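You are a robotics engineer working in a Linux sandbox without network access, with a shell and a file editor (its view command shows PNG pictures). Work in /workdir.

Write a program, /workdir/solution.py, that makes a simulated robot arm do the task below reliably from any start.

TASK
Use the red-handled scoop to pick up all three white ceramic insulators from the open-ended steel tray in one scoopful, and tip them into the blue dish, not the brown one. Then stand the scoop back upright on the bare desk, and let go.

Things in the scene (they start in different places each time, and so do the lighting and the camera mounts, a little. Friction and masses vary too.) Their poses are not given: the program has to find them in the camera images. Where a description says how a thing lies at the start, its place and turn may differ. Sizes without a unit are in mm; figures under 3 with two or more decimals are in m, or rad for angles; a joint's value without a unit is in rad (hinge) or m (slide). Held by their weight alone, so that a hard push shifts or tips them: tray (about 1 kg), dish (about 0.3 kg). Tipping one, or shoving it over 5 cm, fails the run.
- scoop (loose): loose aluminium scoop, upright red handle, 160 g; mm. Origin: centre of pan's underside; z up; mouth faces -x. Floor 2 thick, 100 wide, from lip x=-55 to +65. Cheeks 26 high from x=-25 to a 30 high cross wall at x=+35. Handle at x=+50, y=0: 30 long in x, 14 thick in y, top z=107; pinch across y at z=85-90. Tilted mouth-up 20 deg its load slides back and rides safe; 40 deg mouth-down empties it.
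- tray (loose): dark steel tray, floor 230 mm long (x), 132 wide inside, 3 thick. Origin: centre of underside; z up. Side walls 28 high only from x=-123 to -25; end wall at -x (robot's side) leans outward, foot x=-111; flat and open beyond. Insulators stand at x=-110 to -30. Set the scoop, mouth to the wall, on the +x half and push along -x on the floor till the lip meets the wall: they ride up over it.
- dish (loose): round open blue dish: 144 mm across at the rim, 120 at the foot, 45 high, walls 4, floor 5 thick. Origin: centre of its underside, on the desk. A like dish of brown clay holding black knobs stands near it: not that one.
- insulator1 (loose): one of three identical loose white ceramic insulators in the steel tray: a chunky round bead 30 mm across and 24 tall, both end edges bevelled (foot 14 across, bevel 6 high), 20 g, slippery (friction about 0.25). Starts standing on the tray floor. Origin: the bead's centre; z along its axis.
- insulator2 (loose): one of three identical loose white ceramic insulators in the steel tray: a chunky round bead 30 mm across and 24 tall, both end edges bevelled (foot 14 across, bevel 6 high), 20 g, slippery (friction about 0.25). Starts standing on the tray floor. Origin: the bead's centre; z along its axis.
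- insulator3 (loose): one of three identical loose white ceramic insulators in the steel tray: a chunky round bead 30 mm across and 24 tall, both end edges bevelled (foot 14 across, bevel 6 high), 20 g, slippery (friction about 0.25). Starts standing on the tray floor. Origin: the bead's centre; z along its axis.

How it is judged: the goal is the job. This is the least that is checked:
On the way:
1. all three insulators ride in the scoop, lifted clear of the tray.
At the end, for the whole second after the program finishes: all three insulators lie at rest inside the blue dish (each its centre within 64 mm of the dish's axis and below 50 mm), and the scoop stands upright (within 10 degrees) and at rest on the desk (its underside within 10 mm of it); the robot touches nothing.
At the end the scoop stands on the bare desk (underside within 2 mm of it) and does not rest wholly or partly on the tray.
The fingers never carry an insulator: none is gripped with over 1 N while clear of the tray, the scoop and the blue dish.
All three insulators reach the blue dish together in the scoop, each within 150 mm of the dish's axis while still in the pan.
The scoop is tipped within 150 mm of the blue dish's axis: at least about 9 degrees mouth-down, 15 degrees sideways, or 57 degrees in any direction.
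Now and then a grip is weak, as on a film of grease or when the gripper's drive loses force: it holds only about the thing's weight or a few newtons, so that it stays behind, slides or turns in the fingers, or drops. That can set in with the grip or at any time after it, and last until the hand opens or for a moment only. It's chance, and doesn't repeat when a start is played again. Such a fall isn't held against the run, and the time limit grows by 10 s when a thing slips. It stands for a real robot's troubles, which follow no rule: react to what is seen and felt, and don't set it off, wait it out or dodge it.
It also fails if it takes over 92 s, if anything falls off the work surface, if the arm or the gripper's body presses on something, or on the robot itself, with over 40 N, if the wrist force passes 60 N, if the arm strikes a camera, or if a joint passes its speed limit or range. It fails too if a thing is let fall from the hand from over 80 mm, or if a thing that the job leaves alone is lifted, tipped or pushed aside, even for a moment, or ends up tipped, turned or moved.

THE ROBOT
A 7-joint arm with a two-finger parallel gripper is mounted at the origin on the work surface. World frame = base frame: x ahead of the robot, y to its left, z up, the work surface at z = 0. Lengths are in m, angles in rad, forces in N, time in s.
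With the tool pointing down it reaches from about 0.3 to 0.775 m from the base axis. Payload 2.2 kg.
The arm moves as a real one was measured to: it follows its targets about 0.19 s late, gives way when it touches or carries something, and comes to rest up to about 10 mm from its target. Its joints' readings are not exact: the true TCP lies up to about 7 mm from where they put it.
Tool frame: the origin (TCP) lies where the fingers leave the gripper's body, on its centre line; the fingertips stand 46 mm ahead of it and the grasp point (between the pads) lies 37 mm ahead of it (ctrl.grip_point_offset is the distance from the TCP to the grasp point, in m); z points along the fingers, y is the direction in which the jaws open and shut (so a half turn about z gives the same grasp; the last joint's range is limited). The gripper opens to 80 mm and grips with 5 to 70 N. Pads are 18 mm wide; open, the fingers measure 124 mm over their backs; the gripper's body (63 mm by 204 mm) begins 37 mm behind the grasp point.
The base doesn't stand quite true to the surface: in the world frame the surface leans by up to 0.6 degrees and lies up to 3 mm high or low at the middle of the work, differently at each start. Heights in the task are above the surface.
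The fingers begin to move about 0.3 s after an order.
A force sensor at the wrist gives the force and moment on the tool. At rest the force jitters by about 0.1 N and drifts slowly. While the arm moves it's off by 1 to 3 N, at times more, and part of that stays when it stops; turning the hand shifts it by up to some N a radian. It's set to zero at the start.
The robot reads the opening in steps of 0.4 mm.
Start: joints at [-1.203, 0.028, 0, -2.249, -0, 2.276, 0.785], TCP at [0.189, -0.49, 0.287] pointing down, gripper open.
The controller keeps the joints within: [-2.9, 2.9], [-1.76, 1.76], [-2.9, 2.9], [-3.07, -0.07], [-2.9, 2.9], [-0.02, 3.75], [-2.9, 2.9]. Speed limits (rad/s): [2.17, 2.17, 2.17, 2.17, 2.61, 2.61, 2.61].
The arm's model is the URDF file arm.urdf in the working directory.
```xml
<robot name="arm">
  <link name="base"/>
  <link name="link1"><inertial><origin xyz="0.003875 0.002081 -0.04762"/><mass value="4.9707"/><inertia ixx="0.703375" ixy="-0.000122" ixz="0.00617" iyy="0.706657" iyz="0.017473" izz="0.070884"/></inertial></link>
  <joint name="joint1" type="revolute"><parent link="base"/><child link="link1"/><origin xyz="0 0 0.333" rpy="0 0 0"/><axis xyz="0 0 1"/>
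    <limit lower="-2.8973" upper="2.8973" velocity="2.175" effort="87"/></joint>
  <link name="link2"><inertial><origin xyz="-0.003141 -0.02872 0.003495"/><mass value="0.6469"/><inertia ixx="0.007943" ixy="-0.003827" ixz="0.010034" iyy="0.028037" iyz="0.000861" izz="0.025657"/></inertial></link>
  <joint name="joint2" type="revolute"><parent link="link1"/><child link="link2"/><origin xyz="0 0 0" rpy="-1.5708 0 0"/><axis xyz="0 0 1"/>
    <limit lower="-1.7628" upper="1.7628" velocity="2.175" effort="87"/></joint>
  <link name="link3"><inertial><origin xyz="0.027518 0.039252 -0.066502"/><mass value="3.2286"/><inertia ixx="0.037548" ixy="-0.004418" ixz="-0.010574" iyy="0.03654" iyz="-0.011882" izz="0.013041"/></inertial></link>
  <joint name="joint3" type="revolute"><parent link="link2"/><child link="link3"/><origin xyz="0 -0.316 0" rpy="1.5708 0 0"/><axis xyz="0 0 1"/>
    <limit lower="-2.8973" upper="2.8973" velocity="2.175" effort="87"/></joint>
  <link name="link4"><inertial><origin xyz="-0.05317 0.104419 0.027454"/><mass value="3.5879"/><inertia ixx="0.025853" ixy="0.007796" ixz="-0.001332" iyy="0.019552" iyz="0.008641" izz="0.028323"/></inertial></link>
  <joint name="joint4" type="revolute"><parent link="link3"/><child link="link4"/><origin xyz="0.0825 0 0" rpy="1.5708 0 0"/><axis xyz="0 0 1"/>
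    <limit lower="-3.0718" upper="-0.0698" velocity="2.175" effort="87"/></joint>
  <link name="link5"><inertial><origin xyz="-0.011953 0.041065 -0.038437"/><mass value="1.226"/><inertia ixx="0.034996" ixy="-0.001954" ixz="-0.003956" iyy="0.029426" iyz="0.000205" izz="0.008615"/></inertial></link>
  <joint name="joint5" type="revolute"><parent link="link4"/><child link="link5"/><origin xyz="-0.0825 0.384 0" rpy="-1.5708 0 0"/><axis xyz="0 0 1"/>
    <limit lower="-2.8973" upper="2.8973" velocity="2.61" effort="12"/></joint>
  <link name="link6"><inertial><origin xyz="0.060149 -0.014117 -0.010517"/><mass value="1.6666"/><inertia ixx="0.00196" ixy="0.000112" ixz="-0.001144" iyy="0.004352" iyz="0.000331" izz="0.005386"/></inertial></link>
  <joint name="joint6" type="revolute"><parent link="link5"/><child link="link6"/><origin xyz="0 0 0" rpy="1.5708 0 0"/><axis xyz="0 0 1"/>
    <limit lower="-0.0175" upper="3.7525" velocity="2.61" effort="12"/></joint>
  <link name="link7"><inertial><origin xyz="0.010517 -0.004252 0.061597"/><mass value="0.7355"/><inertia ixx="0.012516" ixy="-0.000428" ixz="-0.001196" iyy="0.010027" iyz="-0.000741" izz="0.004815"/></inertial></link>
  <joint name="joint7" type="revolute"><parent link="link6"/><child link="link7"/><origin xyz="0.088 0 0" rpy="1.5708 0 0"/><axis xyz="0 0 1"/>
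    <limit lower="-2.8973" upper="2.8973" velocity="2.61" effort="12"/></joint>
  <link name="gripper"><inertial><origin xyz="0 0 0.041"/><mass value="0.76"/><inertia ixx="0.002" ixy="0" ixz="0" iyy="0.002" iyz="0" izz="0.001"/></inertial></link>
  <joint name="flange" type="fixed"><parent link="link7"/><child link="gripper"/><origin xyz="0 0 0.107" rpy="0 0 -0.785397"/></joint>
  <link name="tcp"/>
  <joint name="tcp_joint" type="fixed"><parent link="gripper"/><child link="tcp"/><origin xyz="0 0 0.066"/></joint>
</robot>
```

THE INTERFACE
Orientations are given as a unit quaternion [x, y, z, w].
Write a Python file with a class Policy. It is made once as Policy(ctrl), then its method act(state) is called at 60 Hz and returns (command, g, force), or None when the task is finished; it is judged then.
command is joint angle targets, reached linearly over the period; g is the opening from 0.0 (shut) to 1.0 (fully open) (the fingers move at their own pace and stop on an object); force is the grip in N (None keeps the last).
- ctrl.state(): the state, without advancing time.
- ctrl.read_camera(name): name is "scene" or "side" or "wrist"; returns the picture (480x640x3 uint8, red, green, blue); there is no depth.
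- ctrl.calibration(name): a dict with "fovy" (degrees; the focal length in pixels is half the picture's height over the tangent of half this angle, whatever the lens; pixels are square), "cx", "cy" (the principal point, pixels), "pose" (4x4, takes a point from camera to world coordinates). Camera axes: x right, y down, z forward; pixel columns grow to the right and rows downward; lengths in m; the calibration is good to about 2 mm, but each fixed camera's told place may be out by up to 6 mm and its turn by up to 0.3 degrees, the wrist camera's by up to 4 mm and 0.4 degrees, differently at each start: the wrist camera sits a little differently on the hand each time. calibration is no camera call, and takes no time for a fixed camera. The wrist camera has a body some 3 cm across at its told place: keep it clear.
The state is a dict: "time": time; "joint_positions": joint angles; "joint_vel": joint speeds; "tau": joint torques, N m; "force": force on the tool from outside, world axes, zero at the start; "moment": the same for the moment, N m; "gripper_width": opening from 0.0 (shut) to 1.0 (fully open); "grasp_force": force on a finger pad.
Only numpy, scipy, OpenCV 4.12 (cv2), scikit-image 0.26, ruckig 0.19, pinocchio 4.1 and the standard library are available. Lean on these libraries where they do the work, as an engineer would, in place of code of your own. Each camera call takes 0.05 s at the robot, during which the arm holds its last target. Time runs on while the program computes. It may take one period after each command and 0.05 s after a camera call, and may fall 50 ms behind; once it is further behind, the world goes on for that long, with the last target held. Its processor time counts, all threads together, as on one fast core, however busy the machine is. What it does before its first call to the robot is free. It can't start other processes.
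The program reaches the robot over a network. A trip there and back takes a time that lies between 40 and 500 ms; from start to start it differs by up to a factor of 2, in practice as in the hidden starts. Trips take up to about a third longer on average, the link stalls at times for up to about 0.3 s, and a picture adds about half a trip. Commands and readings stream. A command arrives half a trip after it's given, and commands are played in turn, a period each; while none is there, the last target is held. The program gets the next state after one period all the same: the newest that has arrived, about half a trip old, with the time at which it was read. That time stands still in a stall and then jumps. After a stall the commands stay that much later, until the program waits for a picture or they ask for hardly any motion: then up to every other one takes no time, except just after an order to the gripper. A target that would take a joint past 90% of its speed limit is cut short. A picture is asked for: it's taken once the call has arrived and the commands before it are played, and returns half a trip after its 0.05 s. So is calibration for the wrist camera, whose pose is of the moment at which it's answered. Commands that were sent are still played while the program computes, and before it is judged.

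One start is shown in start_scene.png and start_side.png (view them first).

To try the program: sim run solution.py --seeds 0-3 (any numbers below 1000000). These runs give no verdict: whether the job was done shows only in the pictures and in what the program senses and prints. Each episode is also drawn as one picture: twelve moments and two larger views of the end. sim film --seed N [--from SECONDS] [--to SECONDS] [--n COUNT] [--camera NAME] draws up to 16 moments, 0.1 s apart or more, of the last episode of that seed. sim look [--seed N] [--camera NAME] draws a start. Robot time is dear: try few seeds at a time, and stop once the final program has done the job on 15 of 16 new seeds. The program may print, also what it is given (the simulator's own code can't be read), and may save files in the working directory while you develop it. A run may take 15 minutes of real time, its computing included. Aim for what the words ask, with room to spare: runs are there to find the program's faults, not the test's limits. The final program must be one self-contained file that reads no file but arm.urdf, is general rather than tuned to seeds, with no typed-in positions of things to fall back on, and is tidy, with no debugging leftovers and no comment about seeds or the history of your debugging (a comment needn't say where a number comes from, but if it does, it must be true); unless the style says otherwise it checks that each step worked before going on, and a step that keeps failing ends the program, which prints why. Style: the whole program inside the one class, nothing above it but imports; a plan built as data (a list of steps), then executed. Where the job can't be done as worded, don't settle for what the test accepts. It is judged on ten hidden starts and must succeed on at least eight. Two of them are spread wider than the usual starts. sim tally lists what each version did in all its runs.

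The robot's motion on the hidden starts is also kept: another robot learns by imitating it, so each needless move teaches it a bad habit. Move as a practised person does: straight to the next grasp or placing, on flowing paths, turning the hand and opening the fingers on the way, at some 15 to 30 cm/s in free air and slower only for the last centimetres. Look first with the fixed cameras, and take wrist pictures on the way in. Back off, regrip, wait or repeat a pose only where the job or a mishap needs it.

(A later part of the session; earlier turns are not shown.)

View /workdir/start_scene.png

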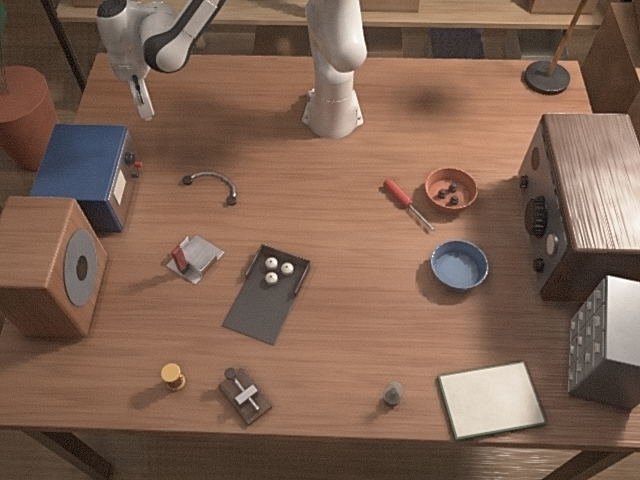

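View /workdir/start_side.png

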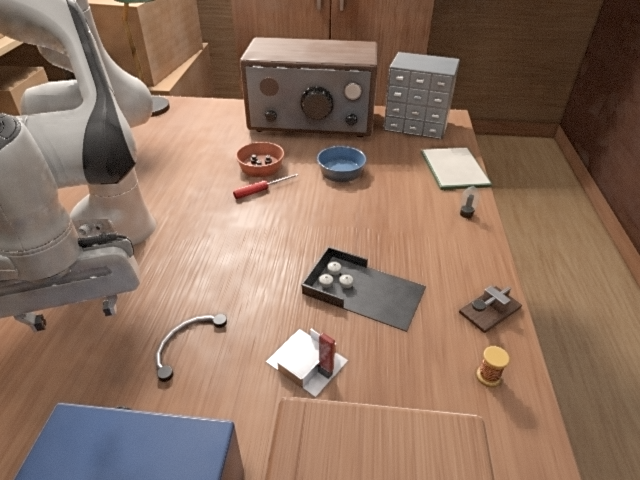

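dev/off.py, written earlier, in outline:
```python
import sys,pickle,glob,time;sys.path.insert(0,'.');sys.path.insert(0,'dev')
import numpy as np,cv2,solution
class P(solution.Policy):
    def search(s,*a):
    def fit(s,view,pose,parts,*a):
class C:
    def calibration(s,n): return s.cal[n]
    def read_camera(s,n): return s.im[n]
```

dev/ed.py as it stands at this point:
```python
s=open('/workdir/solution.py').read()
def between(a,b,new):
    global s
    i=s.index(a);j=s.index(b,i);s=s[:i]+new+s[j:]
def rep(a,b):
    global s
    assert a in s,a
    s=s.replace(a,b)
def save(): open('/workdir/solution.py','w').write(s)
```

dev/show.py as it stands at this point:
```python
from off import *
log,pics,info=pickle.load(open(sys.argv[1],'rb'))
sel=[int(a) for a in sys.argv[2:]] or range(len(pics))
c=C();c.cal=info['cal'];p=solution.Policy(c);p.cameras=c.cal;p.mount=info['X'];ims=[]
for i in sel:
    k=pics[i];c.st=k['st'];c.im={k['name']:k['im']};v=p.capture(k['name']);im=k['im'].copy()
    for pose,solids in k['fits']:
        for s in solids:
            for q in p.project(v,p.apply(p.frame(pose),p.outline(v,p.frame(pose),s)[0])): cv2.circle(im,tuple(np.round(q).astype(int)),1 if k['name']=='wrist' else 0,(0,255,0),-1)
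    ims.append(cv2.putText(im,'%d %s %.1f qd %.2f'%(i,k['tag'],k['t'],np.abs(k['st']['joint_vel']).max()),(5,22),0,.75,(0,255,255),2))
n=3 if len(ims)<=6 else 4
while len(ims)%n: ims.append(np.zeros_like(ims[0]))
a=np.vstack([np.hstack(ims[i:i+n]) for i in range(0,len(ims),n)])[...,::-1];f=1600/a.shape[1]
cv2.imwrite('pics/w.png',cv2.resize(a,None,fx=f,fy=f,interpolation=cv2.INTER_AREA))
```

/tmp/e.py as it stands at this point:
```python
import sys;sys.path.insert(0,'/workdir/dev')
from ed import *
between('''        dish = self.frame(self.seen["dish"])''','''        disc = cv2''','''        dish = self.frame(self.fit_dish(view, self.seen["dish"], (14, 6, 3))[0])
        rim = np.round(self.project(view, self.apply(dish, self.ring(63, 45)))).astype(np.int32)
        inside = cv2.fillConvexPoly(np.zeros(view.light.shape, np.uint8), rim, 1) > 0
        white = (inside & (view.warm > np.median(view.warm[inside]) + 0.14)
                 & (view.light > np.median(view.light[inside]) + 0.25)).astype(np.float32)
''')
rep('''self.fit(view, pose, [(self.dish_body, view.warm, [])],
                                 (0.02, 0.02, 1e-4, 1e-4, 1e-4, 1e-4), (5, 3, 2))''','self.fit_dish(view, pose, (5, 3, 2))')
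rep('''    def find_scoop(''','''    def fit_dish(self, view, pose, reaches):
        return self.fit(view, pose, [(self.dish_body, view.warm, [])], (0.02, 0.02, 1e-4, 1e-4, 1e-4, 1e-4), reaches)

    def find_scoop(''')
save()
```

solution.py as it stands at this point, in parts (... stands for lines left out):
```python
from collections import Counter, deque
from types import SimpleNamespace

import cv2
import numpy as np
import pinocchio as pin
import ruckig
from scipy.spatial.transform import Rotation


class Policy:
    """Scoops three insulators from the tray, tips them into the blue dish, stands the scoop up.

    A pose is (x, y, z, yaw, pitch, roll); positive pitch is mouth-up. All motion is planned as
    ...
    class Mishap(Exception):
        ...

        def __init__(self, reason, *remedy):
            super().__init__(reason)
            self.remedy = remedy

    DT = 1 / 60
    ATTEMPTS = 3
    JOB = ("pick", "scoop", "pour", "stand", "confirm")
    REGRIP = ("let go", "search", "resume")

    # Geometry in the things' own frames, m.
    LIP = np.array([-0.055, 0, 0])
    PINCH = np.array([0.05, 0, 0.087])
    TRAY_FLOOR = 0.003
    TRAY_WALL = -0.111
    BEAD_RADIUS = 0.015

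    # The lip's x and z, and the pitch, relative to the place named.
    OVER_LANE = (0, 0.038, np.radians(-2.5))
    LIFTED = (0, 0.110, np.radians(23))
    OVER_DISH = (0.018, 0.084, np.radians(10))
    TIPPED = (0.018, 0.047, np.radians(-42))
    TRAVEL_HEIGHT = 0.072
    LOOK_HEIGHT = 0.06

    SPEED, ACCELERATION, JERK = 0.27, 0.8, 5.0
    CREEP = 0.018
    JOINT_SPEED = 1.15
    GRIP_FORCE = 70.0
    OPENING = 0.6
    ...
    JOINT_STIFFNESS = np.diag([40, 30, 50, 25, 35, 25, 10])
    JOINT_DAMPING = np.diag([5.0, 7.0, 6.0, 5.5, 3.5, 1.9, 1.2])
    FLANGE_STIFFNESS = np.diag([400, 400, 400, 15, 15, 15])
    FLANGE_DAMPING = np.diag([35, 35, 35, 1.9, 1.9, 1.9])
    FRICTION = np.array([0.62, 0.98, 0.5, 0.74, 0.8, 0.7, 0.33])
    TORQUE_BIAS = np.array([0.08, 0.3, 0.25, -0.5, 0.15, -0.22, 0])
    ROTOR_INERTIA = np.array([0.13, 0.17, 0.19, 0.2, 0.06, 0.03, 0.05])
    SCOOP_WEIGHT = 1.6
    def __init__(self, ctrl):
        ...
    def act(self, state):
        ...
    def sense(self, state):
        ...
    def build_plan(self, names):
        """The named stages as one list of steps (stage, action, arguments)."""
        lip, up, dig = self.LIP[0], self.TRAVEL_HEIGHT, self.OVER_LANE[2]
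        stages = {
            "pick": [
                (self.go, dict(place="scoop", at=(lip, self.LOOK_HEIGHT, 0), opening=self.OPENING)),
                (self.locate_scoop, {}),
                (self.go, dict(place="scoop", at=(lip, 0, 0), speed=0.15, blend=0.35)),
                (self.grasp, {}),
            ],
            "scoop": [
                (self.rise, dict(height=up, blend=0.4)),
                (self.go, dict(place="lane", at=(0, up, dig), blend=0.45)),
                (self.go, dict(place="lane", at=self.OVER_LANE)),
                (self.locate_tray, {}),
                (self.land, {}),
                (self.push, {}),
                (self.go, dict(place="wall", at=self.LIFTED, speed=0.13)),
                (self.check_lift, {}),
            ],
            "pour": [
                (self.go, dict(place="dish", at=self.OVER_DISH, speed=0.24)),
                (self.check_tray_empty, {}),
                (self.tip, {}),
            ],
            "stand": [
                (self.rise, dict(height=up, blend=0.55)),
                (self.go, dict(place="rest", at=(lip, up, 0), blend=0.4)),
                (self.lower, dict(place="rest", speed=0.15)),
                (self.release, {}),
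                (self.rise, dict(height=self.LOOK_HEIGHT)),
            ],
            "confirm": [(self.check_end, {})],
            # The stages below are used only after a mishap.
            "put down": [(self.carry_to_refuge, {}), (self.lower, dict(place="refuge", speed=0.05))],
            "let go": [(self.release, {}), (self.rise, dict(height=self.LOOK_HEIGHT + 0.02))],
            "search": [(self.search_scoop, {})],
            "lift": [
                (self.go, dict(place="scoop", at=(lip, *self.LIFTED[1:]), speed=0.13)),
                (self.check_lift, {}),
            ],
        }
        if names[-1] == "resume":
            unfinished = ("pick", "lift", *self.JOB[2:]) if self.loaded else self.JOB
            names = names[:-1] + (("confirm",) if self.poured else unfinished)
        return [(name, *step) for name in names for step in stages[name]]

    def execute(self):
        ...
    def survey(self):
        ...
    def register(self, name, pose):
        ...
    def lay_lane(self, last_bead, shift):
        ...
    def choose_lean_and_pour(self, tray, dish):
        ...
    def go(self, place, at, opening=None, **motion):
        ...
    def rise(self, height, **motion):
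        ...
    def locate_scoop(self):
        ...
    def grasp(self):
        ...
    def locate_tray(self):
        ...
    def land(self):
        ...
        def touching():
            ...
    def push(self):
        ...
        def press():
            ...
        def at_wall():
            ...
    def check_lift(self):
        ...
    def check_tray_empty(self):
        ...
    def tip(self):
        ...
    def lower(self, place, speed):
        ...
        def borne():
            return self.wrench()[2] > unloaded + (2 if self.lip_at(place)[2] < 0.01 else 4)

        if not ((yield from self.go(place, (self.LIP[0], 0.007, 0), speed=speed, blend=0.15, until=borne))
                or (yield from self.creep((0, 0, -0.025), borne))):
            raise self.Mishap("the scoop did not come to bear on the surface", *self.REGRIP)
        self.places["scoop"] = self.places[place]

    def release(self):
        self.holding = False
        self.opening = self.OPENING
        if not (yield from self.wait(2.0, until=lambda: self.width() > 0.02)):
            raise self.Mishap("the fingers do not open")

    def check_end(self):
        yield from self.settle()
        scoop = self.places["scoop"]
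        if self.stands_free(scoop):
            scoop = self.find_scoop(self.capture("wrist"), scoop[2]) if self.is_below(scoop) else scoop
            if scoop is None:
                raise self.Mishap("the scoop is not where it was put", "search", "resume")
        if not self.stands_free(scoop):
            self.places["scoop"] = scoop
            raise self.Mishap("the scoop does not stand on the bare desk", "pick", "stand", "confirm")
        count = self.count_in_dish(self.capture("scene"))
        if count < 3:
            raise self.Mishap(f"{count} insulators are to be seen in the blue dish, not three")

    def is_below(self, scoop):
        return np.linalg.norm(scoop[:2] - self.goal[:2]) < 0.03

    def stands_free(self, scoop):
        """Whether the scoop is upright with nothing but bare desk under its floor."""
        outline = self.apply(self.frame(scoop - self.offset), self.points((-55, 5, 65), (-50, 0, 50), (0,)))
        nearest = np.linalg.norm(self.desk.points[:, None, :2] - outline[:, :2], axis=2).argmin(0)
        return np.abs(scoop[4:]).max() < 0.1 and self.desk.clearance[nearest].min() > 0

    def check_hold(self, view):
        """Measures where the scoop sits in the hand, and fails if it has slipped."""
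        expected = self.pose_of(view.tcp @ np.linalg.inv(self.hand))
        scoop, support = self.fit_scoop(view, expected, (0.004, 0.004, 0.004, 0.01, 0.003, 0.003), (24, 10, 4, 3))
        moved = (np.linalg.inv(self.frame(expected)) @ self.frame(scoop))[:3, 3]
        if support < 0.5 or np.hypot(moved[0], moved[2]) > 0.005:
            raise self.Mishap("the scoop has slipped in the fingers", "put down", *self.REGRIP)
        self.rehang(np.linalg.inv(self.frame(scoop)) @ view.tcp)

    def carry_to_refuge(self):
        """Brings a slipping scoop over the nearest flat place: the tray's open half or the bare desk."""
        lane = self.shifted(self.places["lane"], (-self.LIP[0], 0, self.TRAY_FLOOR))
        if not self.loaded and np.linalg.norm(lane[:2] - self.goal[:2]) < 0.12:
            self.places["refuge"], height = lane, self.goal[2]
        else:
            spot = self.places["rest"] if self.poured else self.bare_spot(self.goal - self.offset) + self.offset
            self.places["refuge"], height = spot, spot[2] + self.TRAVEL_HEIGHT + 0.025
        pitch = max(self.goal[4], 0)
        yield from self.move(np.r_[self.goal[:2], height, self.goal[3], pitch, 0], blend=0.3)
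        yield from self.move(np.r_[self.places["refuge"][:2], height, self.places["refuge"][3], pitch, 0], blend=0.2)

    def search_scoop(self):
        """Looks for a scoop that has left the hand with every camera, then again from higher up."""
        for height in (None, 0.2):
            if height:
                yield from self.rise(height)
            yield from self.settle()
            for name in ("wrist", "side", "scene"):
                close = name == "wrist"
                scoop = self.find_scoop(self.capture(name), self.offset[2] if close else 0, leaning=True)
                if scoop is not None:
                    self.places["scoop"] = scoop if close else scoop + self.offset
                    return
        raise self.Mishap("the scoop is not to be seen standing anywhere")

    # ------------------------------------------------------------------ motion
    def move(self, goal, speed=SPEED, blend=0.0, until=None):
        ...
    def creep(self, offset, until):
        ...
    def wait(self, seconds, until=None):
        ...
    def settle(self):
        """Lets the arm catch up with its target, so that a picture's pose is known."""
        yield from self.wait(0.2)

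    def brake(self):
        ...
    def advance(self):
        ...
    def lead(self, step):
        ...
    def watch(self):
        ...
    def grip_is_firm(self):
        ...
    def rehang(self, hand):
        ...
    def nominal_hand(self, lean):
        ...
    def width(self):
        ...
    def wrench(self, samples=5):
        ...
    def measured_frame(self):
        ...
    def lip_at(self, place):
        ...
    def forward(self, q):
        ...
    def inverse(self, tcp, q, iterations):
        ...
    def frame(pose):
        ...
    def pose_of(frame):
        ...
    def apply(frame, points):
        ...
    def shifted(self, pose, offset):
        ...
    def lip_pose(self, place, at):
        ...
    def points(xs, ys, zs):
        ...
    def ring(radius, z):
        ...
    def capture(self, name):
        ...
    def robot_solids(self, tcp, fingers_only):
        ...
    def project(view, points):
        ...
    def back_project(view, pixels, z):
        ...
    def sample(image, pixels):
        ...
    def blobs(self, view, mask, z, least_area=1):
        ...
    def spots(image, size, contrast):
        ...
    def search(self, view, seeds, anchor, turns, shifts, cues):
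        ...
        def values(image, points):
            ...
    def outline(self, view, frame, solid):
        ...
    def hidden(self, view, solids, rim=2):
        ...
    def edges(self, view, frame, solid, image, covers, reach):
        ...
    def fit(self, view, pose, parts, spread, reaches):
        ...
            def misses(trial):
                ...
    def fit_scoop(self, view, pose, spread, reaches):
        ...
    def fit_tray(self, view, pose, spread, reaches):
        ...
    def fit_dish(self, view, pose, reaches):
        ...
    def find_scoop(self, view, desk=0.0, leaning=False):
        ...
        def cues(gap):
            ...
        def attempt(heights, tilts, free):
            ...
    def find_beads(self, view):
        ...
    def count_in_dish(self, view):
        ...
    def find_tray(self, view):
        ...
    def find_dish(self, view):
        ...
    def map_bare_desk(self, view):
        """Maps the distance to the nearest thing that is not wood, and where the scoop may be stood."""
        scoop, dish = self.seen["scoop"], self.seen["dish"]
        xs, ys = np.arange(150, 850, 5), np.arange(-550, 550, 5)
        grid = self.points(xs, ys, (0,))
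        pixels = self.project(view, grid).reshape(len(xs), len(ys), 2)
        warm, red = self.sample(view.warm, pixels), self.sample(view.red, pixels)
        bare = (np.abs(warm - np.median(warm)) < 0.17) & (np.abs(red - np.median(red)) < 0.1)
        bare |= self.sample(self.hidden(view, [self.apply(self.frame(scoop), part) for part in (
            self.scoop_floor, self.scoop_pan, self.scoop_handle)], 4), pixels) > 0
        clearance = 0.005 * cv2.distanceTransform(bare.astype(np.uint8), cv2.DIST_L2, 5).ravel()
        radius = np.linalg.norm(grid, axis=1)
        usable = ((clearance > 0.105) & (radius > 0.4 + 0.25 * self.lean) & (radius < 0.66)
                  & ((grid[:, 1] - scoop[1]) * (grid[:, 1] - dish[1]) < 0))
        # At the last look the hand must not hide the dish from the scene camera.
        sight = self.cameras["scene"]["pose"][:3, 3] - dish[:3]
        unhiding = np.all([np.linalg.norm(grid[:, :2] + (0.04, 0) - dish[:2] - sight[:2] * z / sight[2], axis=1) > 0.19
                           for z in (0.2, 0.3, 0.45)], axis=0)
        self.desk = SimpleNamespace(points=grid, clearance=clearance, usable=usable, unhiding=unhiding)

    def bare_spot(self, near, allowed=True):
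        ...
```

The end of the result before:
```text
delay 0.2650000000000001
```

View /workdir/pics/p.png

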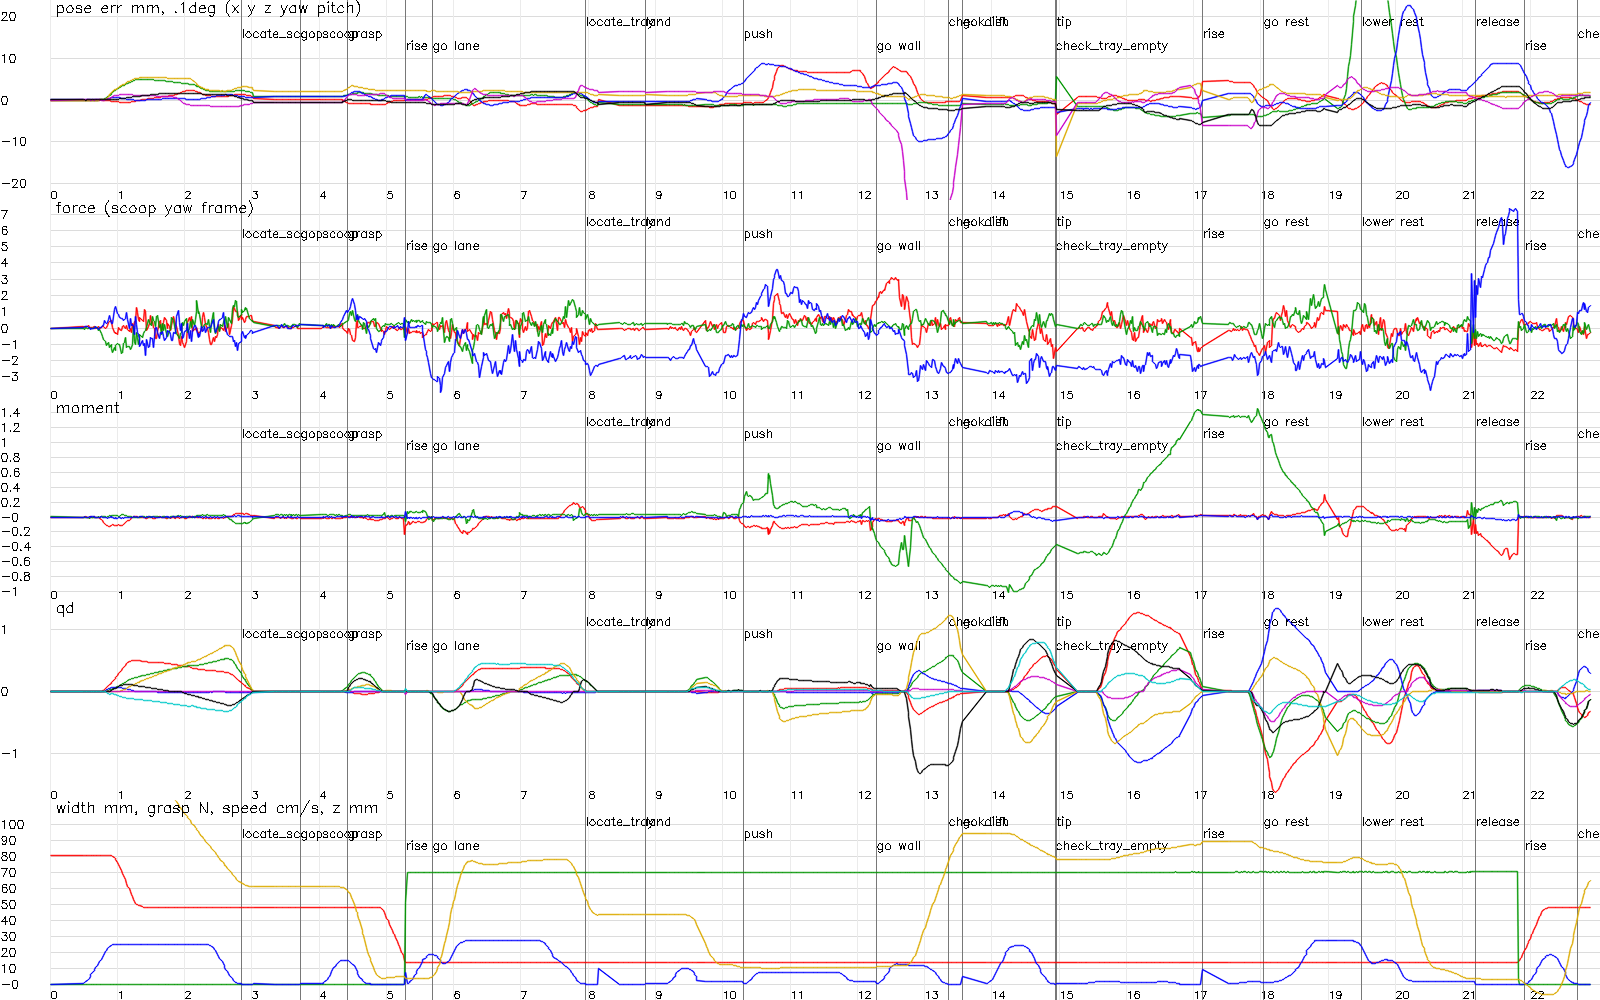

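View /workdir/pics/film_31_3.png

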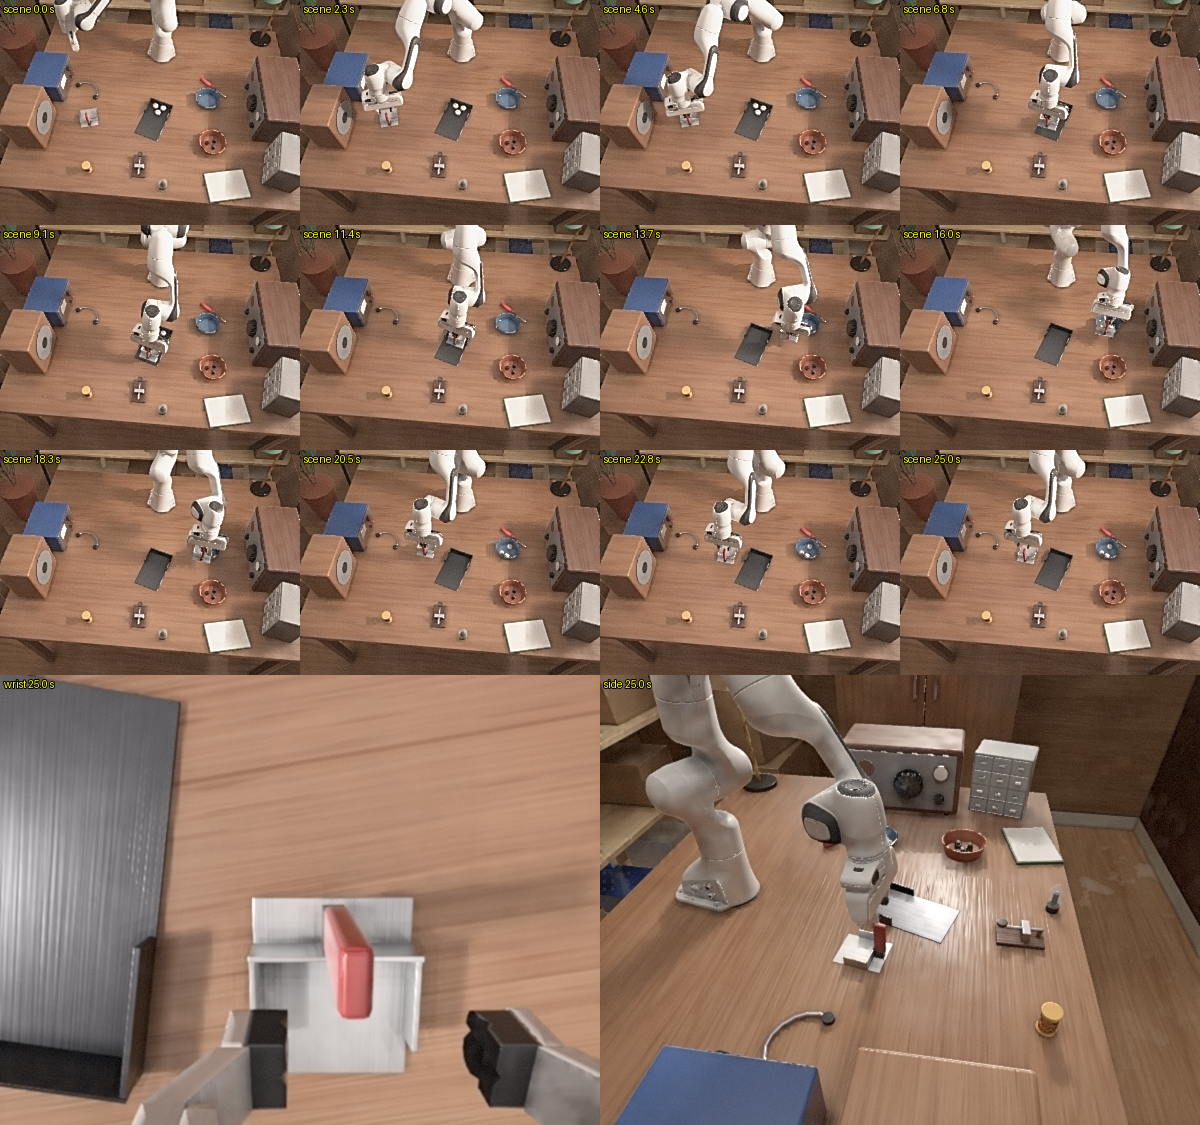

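```bash
cd /workdir; cat > dev/st.py <<'E'
from off import *
for f in sys.argv[1:]:
    log,pics,info=pickle.load(open(f,'rb'));p=solution.Policy(C());hand=[k for k in pics if 'empty' in k['tag']][-1]['hand'];p.hand=hand;D=np.linalg.inv(p.frame(info['places']['dish']))
    L=[l for l in log if l['tag'].startswith('tip')];print(f,len(L)/60)
    for l in L[::14]:
        F=D@p.forward(l['cmd'])@np.linalg.inv(hand);N=D@p.frame(l['now'])
        print('  ref pitch %5.1f | held target lip'%np.degrees(l['ref'][4]),(p.apply(F,p.LIP)*1000).round(),np.degrees(p.pose_of(F)[4:]).round(),'| measured',(p.apply(N,p.LIP)*1000).round(),np.degrees(p.pose_of(N)[4:]).round())
    t=np.array([l['time'] for l in log]);d=np.diff(t);print('  time jumps',[(round(a,1),round(b,2)) for a,b in zip(t[:-1].tolist(),d.tolist()) if b>.09 and min(abs(k['t']-a-b) for k in pics)>.15])
E
python dev/st.py logs/r_e8b6.pkl logs/r_776c.pkl
```

```text
logs/r_e8b6.pkl 1.8666666666666667
  ref pitch  10.0 | held target lip [14.  2. 88.] [10.  1.] | measured [19. -1. 82.] [10. -0.]
  ref pitch   6.5 | held target lip [  0. -15.  88.] [ 2. -1.] | measured [19. -2. 82.] [10. -0.]
  ref pitch  -3.3 | held target lip [  8. -12.  75.] [-9.  0.] | measured [18. -2. 80.] [ 8. -0.]
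  ref pitch -12.9 | held target lip [13. -6. 67.] [-18.   1.] | measured [15. -2. 73.] [-2. -0.]
  ref pitch -21.1 | held target lip [20.  2. 59.] [-27.   1.] | measured [13. -2. 66.] [-11.  -0.]
  ref pitch -29.5 | held target lip [27.  3. 55.] [-37.   1.] | measured [13. -4. 60.] [-20.  -0.]
  ref pitch -39.0 | held target lip [35. -1. 54.] [-45.   1.] | measured [15. -4. 54.] [-28.  -0.]
  ref pitch -42.0 | held target lip [22. -0. 50.] [-43.   2.] | measured [16. -4. 51.] [-33.  -0.]
  time jumps [(9.6, 0.12), (16.8, 0.16), (19.0, 0.17)]
logs/r_776c.pkl 2.3833333333333333
  ref pitch  10.0 | held target lip [21.  8. 82.] [10.  1.] | measured [18. -2. 83.] [10. -0.]
  ref pitch   6.5 | held target lip [-2. -7. 86.] [2. 1.] | measured [19. -2. 83.] [10. -0.]
  ref pitch  -1.7 | held target lip [11. -1. 75.] [-5.  1.] | measured [19. -3. 79.] [ 6. -0.]
  ref pitch  -5.9 | held target lip [20.  0. 68.] [-9. -0.] | measured [15. -3. 73.] [-2. -0.]
  ref pitch  -8.6 | held target lip [19. -3. 65.] [-12.  -1.] | measured [14. -3. 72.] [-6. -0.]
  ref pitch -12.5 | held target lip [21. -6. 63.] [-17.  -1.] | measured [13. -4. 68.] [-9. -0.]
  ref pitch -18.4 | held target lip [25. -7. 60.] [-26.  -1.] | measured [13. -4. 65.] [-12.  -0.]
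  ref pitch -27.2 | held target lip [ 33. -11.  60.] [-37.  -1.] | measured [13. -4. 60.] [-18.  -0.]
  ref pitch -37.2 | held target lip [37. -9. 56.] [-47.  -1.] | measured [14. -4. 54.] [-27.  -1.]
  ref pitch -42.0 | held target lip [21. -0. 50.] [-43.   2.] | measured [18. -5. 49.] [-37.  -1.]
  ref pitch -42.0 | held target lip [21. -2. 49.] [-44.   1.] | measured [19. -5. 47.] [-42.  -1.]
  time jumps [(11.1, 0.09)]
```

```bash
cd /workdir; cat > /tmp/e.py <<'E'
import sys;sys.path.insert(0,'/workdir/dev')
from ed import *
rep("OVER_DISH = (0.018,","OVER_DISH = (0.016,");rep("TIPPED = (0.018,","TIPPED = (0.016,")
rep("yield from self.wait(0.2)","yield from self.wait(0.15)")
rep('''            "let go": [(self.release, {}), (self.rise, dict(height=self.LOOK_HEIGHT + 0.02))],
''','''            "let go": [(self.release, {}), (self.clear_handle, {})],
            "step aside": [(self.rise, dict(height=0.12, blend=0.3)), (self.go, dict(place="rest", at=(lip, 0.12, 0)))],
''')
rep('''            "confirm": [(self.check_end, {})],''','''            "confirm": [(self.check_scoop_stands, {})],
            "count": [(self.check_dish, {})],''')
rep('"stand", "confirm")\n    REGRIP','"stand", "confirm", "count")\n    REGRIP')
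rep('(("confirm",) if self.poured else unfinished)','(self.JOB[-2:] if self.poured else unfinished)')
between("    def release(","    def check_hold",'''    def release(self):
        """Opens the fingers, and takes the pressure off the surface meanwhile."""
        self.holding = False
        self.opening = self.OPENING
        relieved = max(self.goal[2], self.pose_of(self.measured_frame())[2] - 0.001)
        yield from self.move(np.r_[self.goal[:2], min(relieved, self.goal[2] + 0.01), self.goal[3:]])
        if not (yield from self.wait(2.0, until=lambda: self.width() > 0.02)):
            raise self.Mishap("the fingers do not open")

    def check_scoop_stands(self):
        yield from self.settle()
        scoop = self.places["scoop"]
        if np.linalg.norm(scoop[:2] - self.goal[:2]) < 0.03:
            scoop = self.find_scoop(self.capture("wrist"), scoop[2], leaning=True)
            if scoop is None:
                raise self.Mishap("the scoop is not where it was put", "search", "resume")
        self.places["scoop"] = scoop
        if np.abs(scoop[4:]).max() > 0.1 or not self.is_bare(scoop):
            raise self.Mishap("the scoop does not stand on the bare desk", "pick", *self.JOB[-3:])

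    def check_dish(self):
        yield from self.wait(self.DT)
        view = self.capture("scene")
        count = self.count_in_dish(view)
        if count < 3:
            rim = self.project(view, self.apply(self.frame(self.seen["dish"]), self.ring(50, 45)))
            if self.sample(self.hidden(view, view.covers), rim[None]).any():
                raise self.Mishap("the arm hides the blue dish", "step aside", "count")
            raise self.Mishap(f"{count} insulators are to be seen in the blue dish, not three")

    def is_bare(self, scoop):
        """Whether there is nothing but bare desk under a scoop at this pose."""
        floor = self.apply(self.frame(scoop - self.offset), self.points((-55, 5, 65), (-50, 0, 50), (0,)))
        return self.desk.clearance[self.desk.tree.query(floor[:, :2])[1]].min() > 0.005

''')
rep("from scipy.spatial.transform","from scipy.spatial import KDTree\nfrom scipy.spatial.transform")
rep("SimpleNamespace(points=grid, clearance=clearance, usable=usable, unhiding=unhiding)","SimpleNamespace(points=grid, tree=KDTree(grid[:, :2]), clearance=clearance,\n                                    usable=usable, unhiding=unhiding)")
between("    def carry_to_refuge","    def search_scoop",'''    def carry_to_refuge(self):
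        """Brings a slipping scoop over the nearest flat place: the bare desk or the tray's open half."""
        here = np.r_[self.goal[:2], self.offset[2], self.goal[3], 0, 0]
        lane = self.shifted(self.places["lane"], (-self.LIP[0], 0, self.TRAY_FLOOR))
        if self.is_bare(here) or self.lip_at("scoop")[2] < 0.01:
            self.places["refuge"] = here
            return
        if not (self.loaded or self.poured) and np.linalg.norm(lane[:2] - here[:2]) < 0.12:
            refuge, height = lane, self.goal[2]
        else:
            refuge = self.places["rest"] if self.poured else self.bare_spot(here - self.offset) + self.offset
            height = refuge[2] + self.TRAVEL_HEIGHT + 0.025  # room for a dangling lip
        self.places["refuge"], pitch = refuge, max(self.goal[4], 0)
        yield from self.move(np.r_[self.goal[:2], height, self.goal[3], pitch, 0], blend=0.3)
        yield from self.move(np.r_[refuge[:2], height, refuge[3], pitch, 0], blend=0.2)

    def clear_handle(self):
        yield from self.rise(max(self.LOOK_HEIGHT, self.goal[2] - self.offset[2] + 0.01))

''')
rep('''                    self.places["scoop"] = scoop if close else scoop + self.offset
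''','''                    self.places["scoop"] = scoop if close else scoop + self.offset
                    height = self.places["scoop"][2] - self.offset[2] + self.LOOK_HEIGHT
                    if height > self.goal[2] - self.offset[2] + 0.01:
                        yield from self.rise(height)
''')
save()
E
python /tmp/e.py
t(){ python dev/mk.py dev/f$1.py "$2"; sim run dev/f$1.py --seeds $1-$1 > /tmp/o$1.txt 2>&1; }
t 5 "('scoop:go lane',0.9,'drop',0.8)" & t 6 "('scoop:push',0.3,'grease',99)" & t 7 "('pour:go dish',0.5,'drop',0.8)" & wait; cat /tmp/o[567].txt | cut -c1-700
```

```text
seed 5: ran (54.23 s, 0.24 s of it while the program computed)
  peaks (forces smoothed over 0.04 s; joint_speed as a share of its limit): {'wrist_N': 10.51, 'joint_speed': 0.51}
  printed:
    Stage 'scoop': the grip has weakened; recovering.
    Stage 'scoop': the grip has weakened; recovering.
    Stage 'put down': the scoop has dropped; recovering.
    Stage 'pour': an insulator is still in the tray; recovering.
    Stage 'pour': an insulator is still in the tray; recovering.
    Stage 'pour': an insulator is still in the tray; recovering.
    Stopped in stage 'pour': an insulator is still in the tray.
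    logs/r_30f3.pkl lean 0 FAULT ('scoop:go lane', 0.9, 'drop', 0.8) | locate_sco2 [ 2  1  0 12] 0.88 | search_sco2 [ 2  3  5 -4] 1.00 | locate_sco2 [ 0  1  0 -4] 0.90 | search_sco2 [ 1  2  5 -5] 1.00 | locate_sco2 [ 1  1  0 -5] 0.88 | locate_tra2 [0 0 0 0] 0.93 | locate_tra1 [  5  -1  -1 -27] 1.00 | locate_tra1 [ 17  -1  -1 -27] 1.00 | check_lift2 [0 0 0 1] 0.92 | locate_tra2 [ 0  0  0 -1] 0.94 | locate_tra1 [-1  0  0 -2] 1.00 | locate_tra1 [11  0  0 -2] 1.00 | check_lift2 [0 0 0 1] 0.93 | locate_tra2 [ 0  0  0 -1] 0.94 | locate_tra1 [ 0  0  0 -1] 1.00 | locate_tra1 [12  0  0 -1] 1.00 | check_lift2 [0 0 0 1] 0.91 | locate_tra2 [0 0 0 0] 0.91 | locate_tra1 [-3  0  0 -1] 1.00 | locate_tra1 [9
seed 5 drawn, picture: /workdir/pics/film_33_5.png
1 run
seed 6: ran (48.23 s, 0.33 s of it while the program computed)
  peaks (forces smoothed over 0.04 s; joint_speed as a share of its limit): {'wrist_N': 7.32, 'joint_speed': 0.73}
  printed:
    Stage 'pour': an insulator is still in the tray; recovering.
    Stage 'scoop': the scoop has slipped in the fingers; recovering.
    Stage 'scoop': the scoop has slipped in the fingers; recovering.
    Stage 'scoop': the scoop has dropped; recovering.
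    Stopped in stage 'count': 1 insulators are to be seen in the blue dish, not three.
    logs/r_fa16.pkl lean 0 FAULT ('scoop:push', 0.3, 'grease', 99) | locate_sco2 [   7   12    8 -126] 0.87 | locate_tra2 [1 0 1 1] 0.91 | locate_tra1 [  4  -1  -1 -25] 1.00 | locate_tra1 [ 16  -1  -1 -26] 1.00 | check_lift2 [-5 -8 -1  3] 0.53 | locate_tra2 [-3  5 15  3] 0.26 | search_sco2 [  3   1   6 -12] 0.89 | locate_sco2 [-1  3  1 26] 0.91 | locate_tra2 [ 8  2 -2  2] 0.76 | search_sco2 [ 2  2  6 18] 0.90 | locate_sco2 [  2   0   1 -15] 0.88 | search_sco2 [  4   3   6 -11] 0.89 | locate_sco2 [  3   0   1 -12] 0.90 | locate_tra2 [ 0  0 -1 -2] 0.95 | locate_tra1 [ 0  0  0 -3] 1.00 | locate_tra1 [12  0  0 -3] 1.00 | check_lift2 [ 0  0  1 -1] 0.93 | tip2 [-1  0 -1  1] 0.88 | check_scoo2 [ 0 
seed 6 drawn, picture: /workdir/pics/film_34_6.png
1 run
seed 7: ran (45.43 s, 0.25 s of it while the program computed)
  peaks (forces smoothed over 0.04 s; joint_speed as a share of its limit): {'wrist_N': 6.17, 'joint_speed': 0.82}
  printed:
    Stage 'pour': the grip has weakened; recovering.
    Stage 'put down': the scoop has dropped; recovering.
    Stage 'lift': the scoop has slipped in the fingers; recovering.
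    Stopped in stage 'count': 2 insulators are to be seen in the blue dish, not three.
    logs/r_2952.pkl lean 0 FAULT ('pour:go dish', 0.5, 'drop', 0.8) | locate_sco2 [ 2  1  6 -2] 0.99 | locate_tra2 [ 1  2  0 10] 0.93 | locate_tra1 [  6   1   2 -27] 1.00 | locate_tra1 [ 18   1   2 -28] 1.00 | check_lift2 [0 0 0 1] 0.94 | search_sco2 [-1 -3  0 11] 0.27 | search_sco2 [  0  -1   3 -38] 0.78 | locate_sco2 [-1 -2  5  0] 0.83 | check_lift2 [12  3 -4  3] 0.71 | search_sco2 [0 0 1 7] 0.90 | locate_sco2 [ 0  0  0 40] 0.88 | check_lift2 [1 2 0 4] 0.93 | tip2 [ 0  0 -1 -1] 0.86 | check_scoo2 [ 0 -2 -1 19] 0.90
seed 7 drawn, picture: /workdir/pics/film_32_7.png
1 run
```

```bash
cd /workdir; python dev/show.py logs/r_30f3.pkl 0 2 4 6 7 8 && cp pics/w.png pics/w5.png && python dev/show.py logs/r_fa16.pkl 1 2 3 4 5 6 7 8 9 10 13 16 && cp pics/w.png pics/w6.png && python dev/show.py logs/r_2952.pkl 3 4 5 6 7 8 9 10 11 12 13 && echo ok
```

```text
ok
```

View /workdir/pics/w5.png

View /workdir/pics/w6.png

View /workdir/pics/w.png

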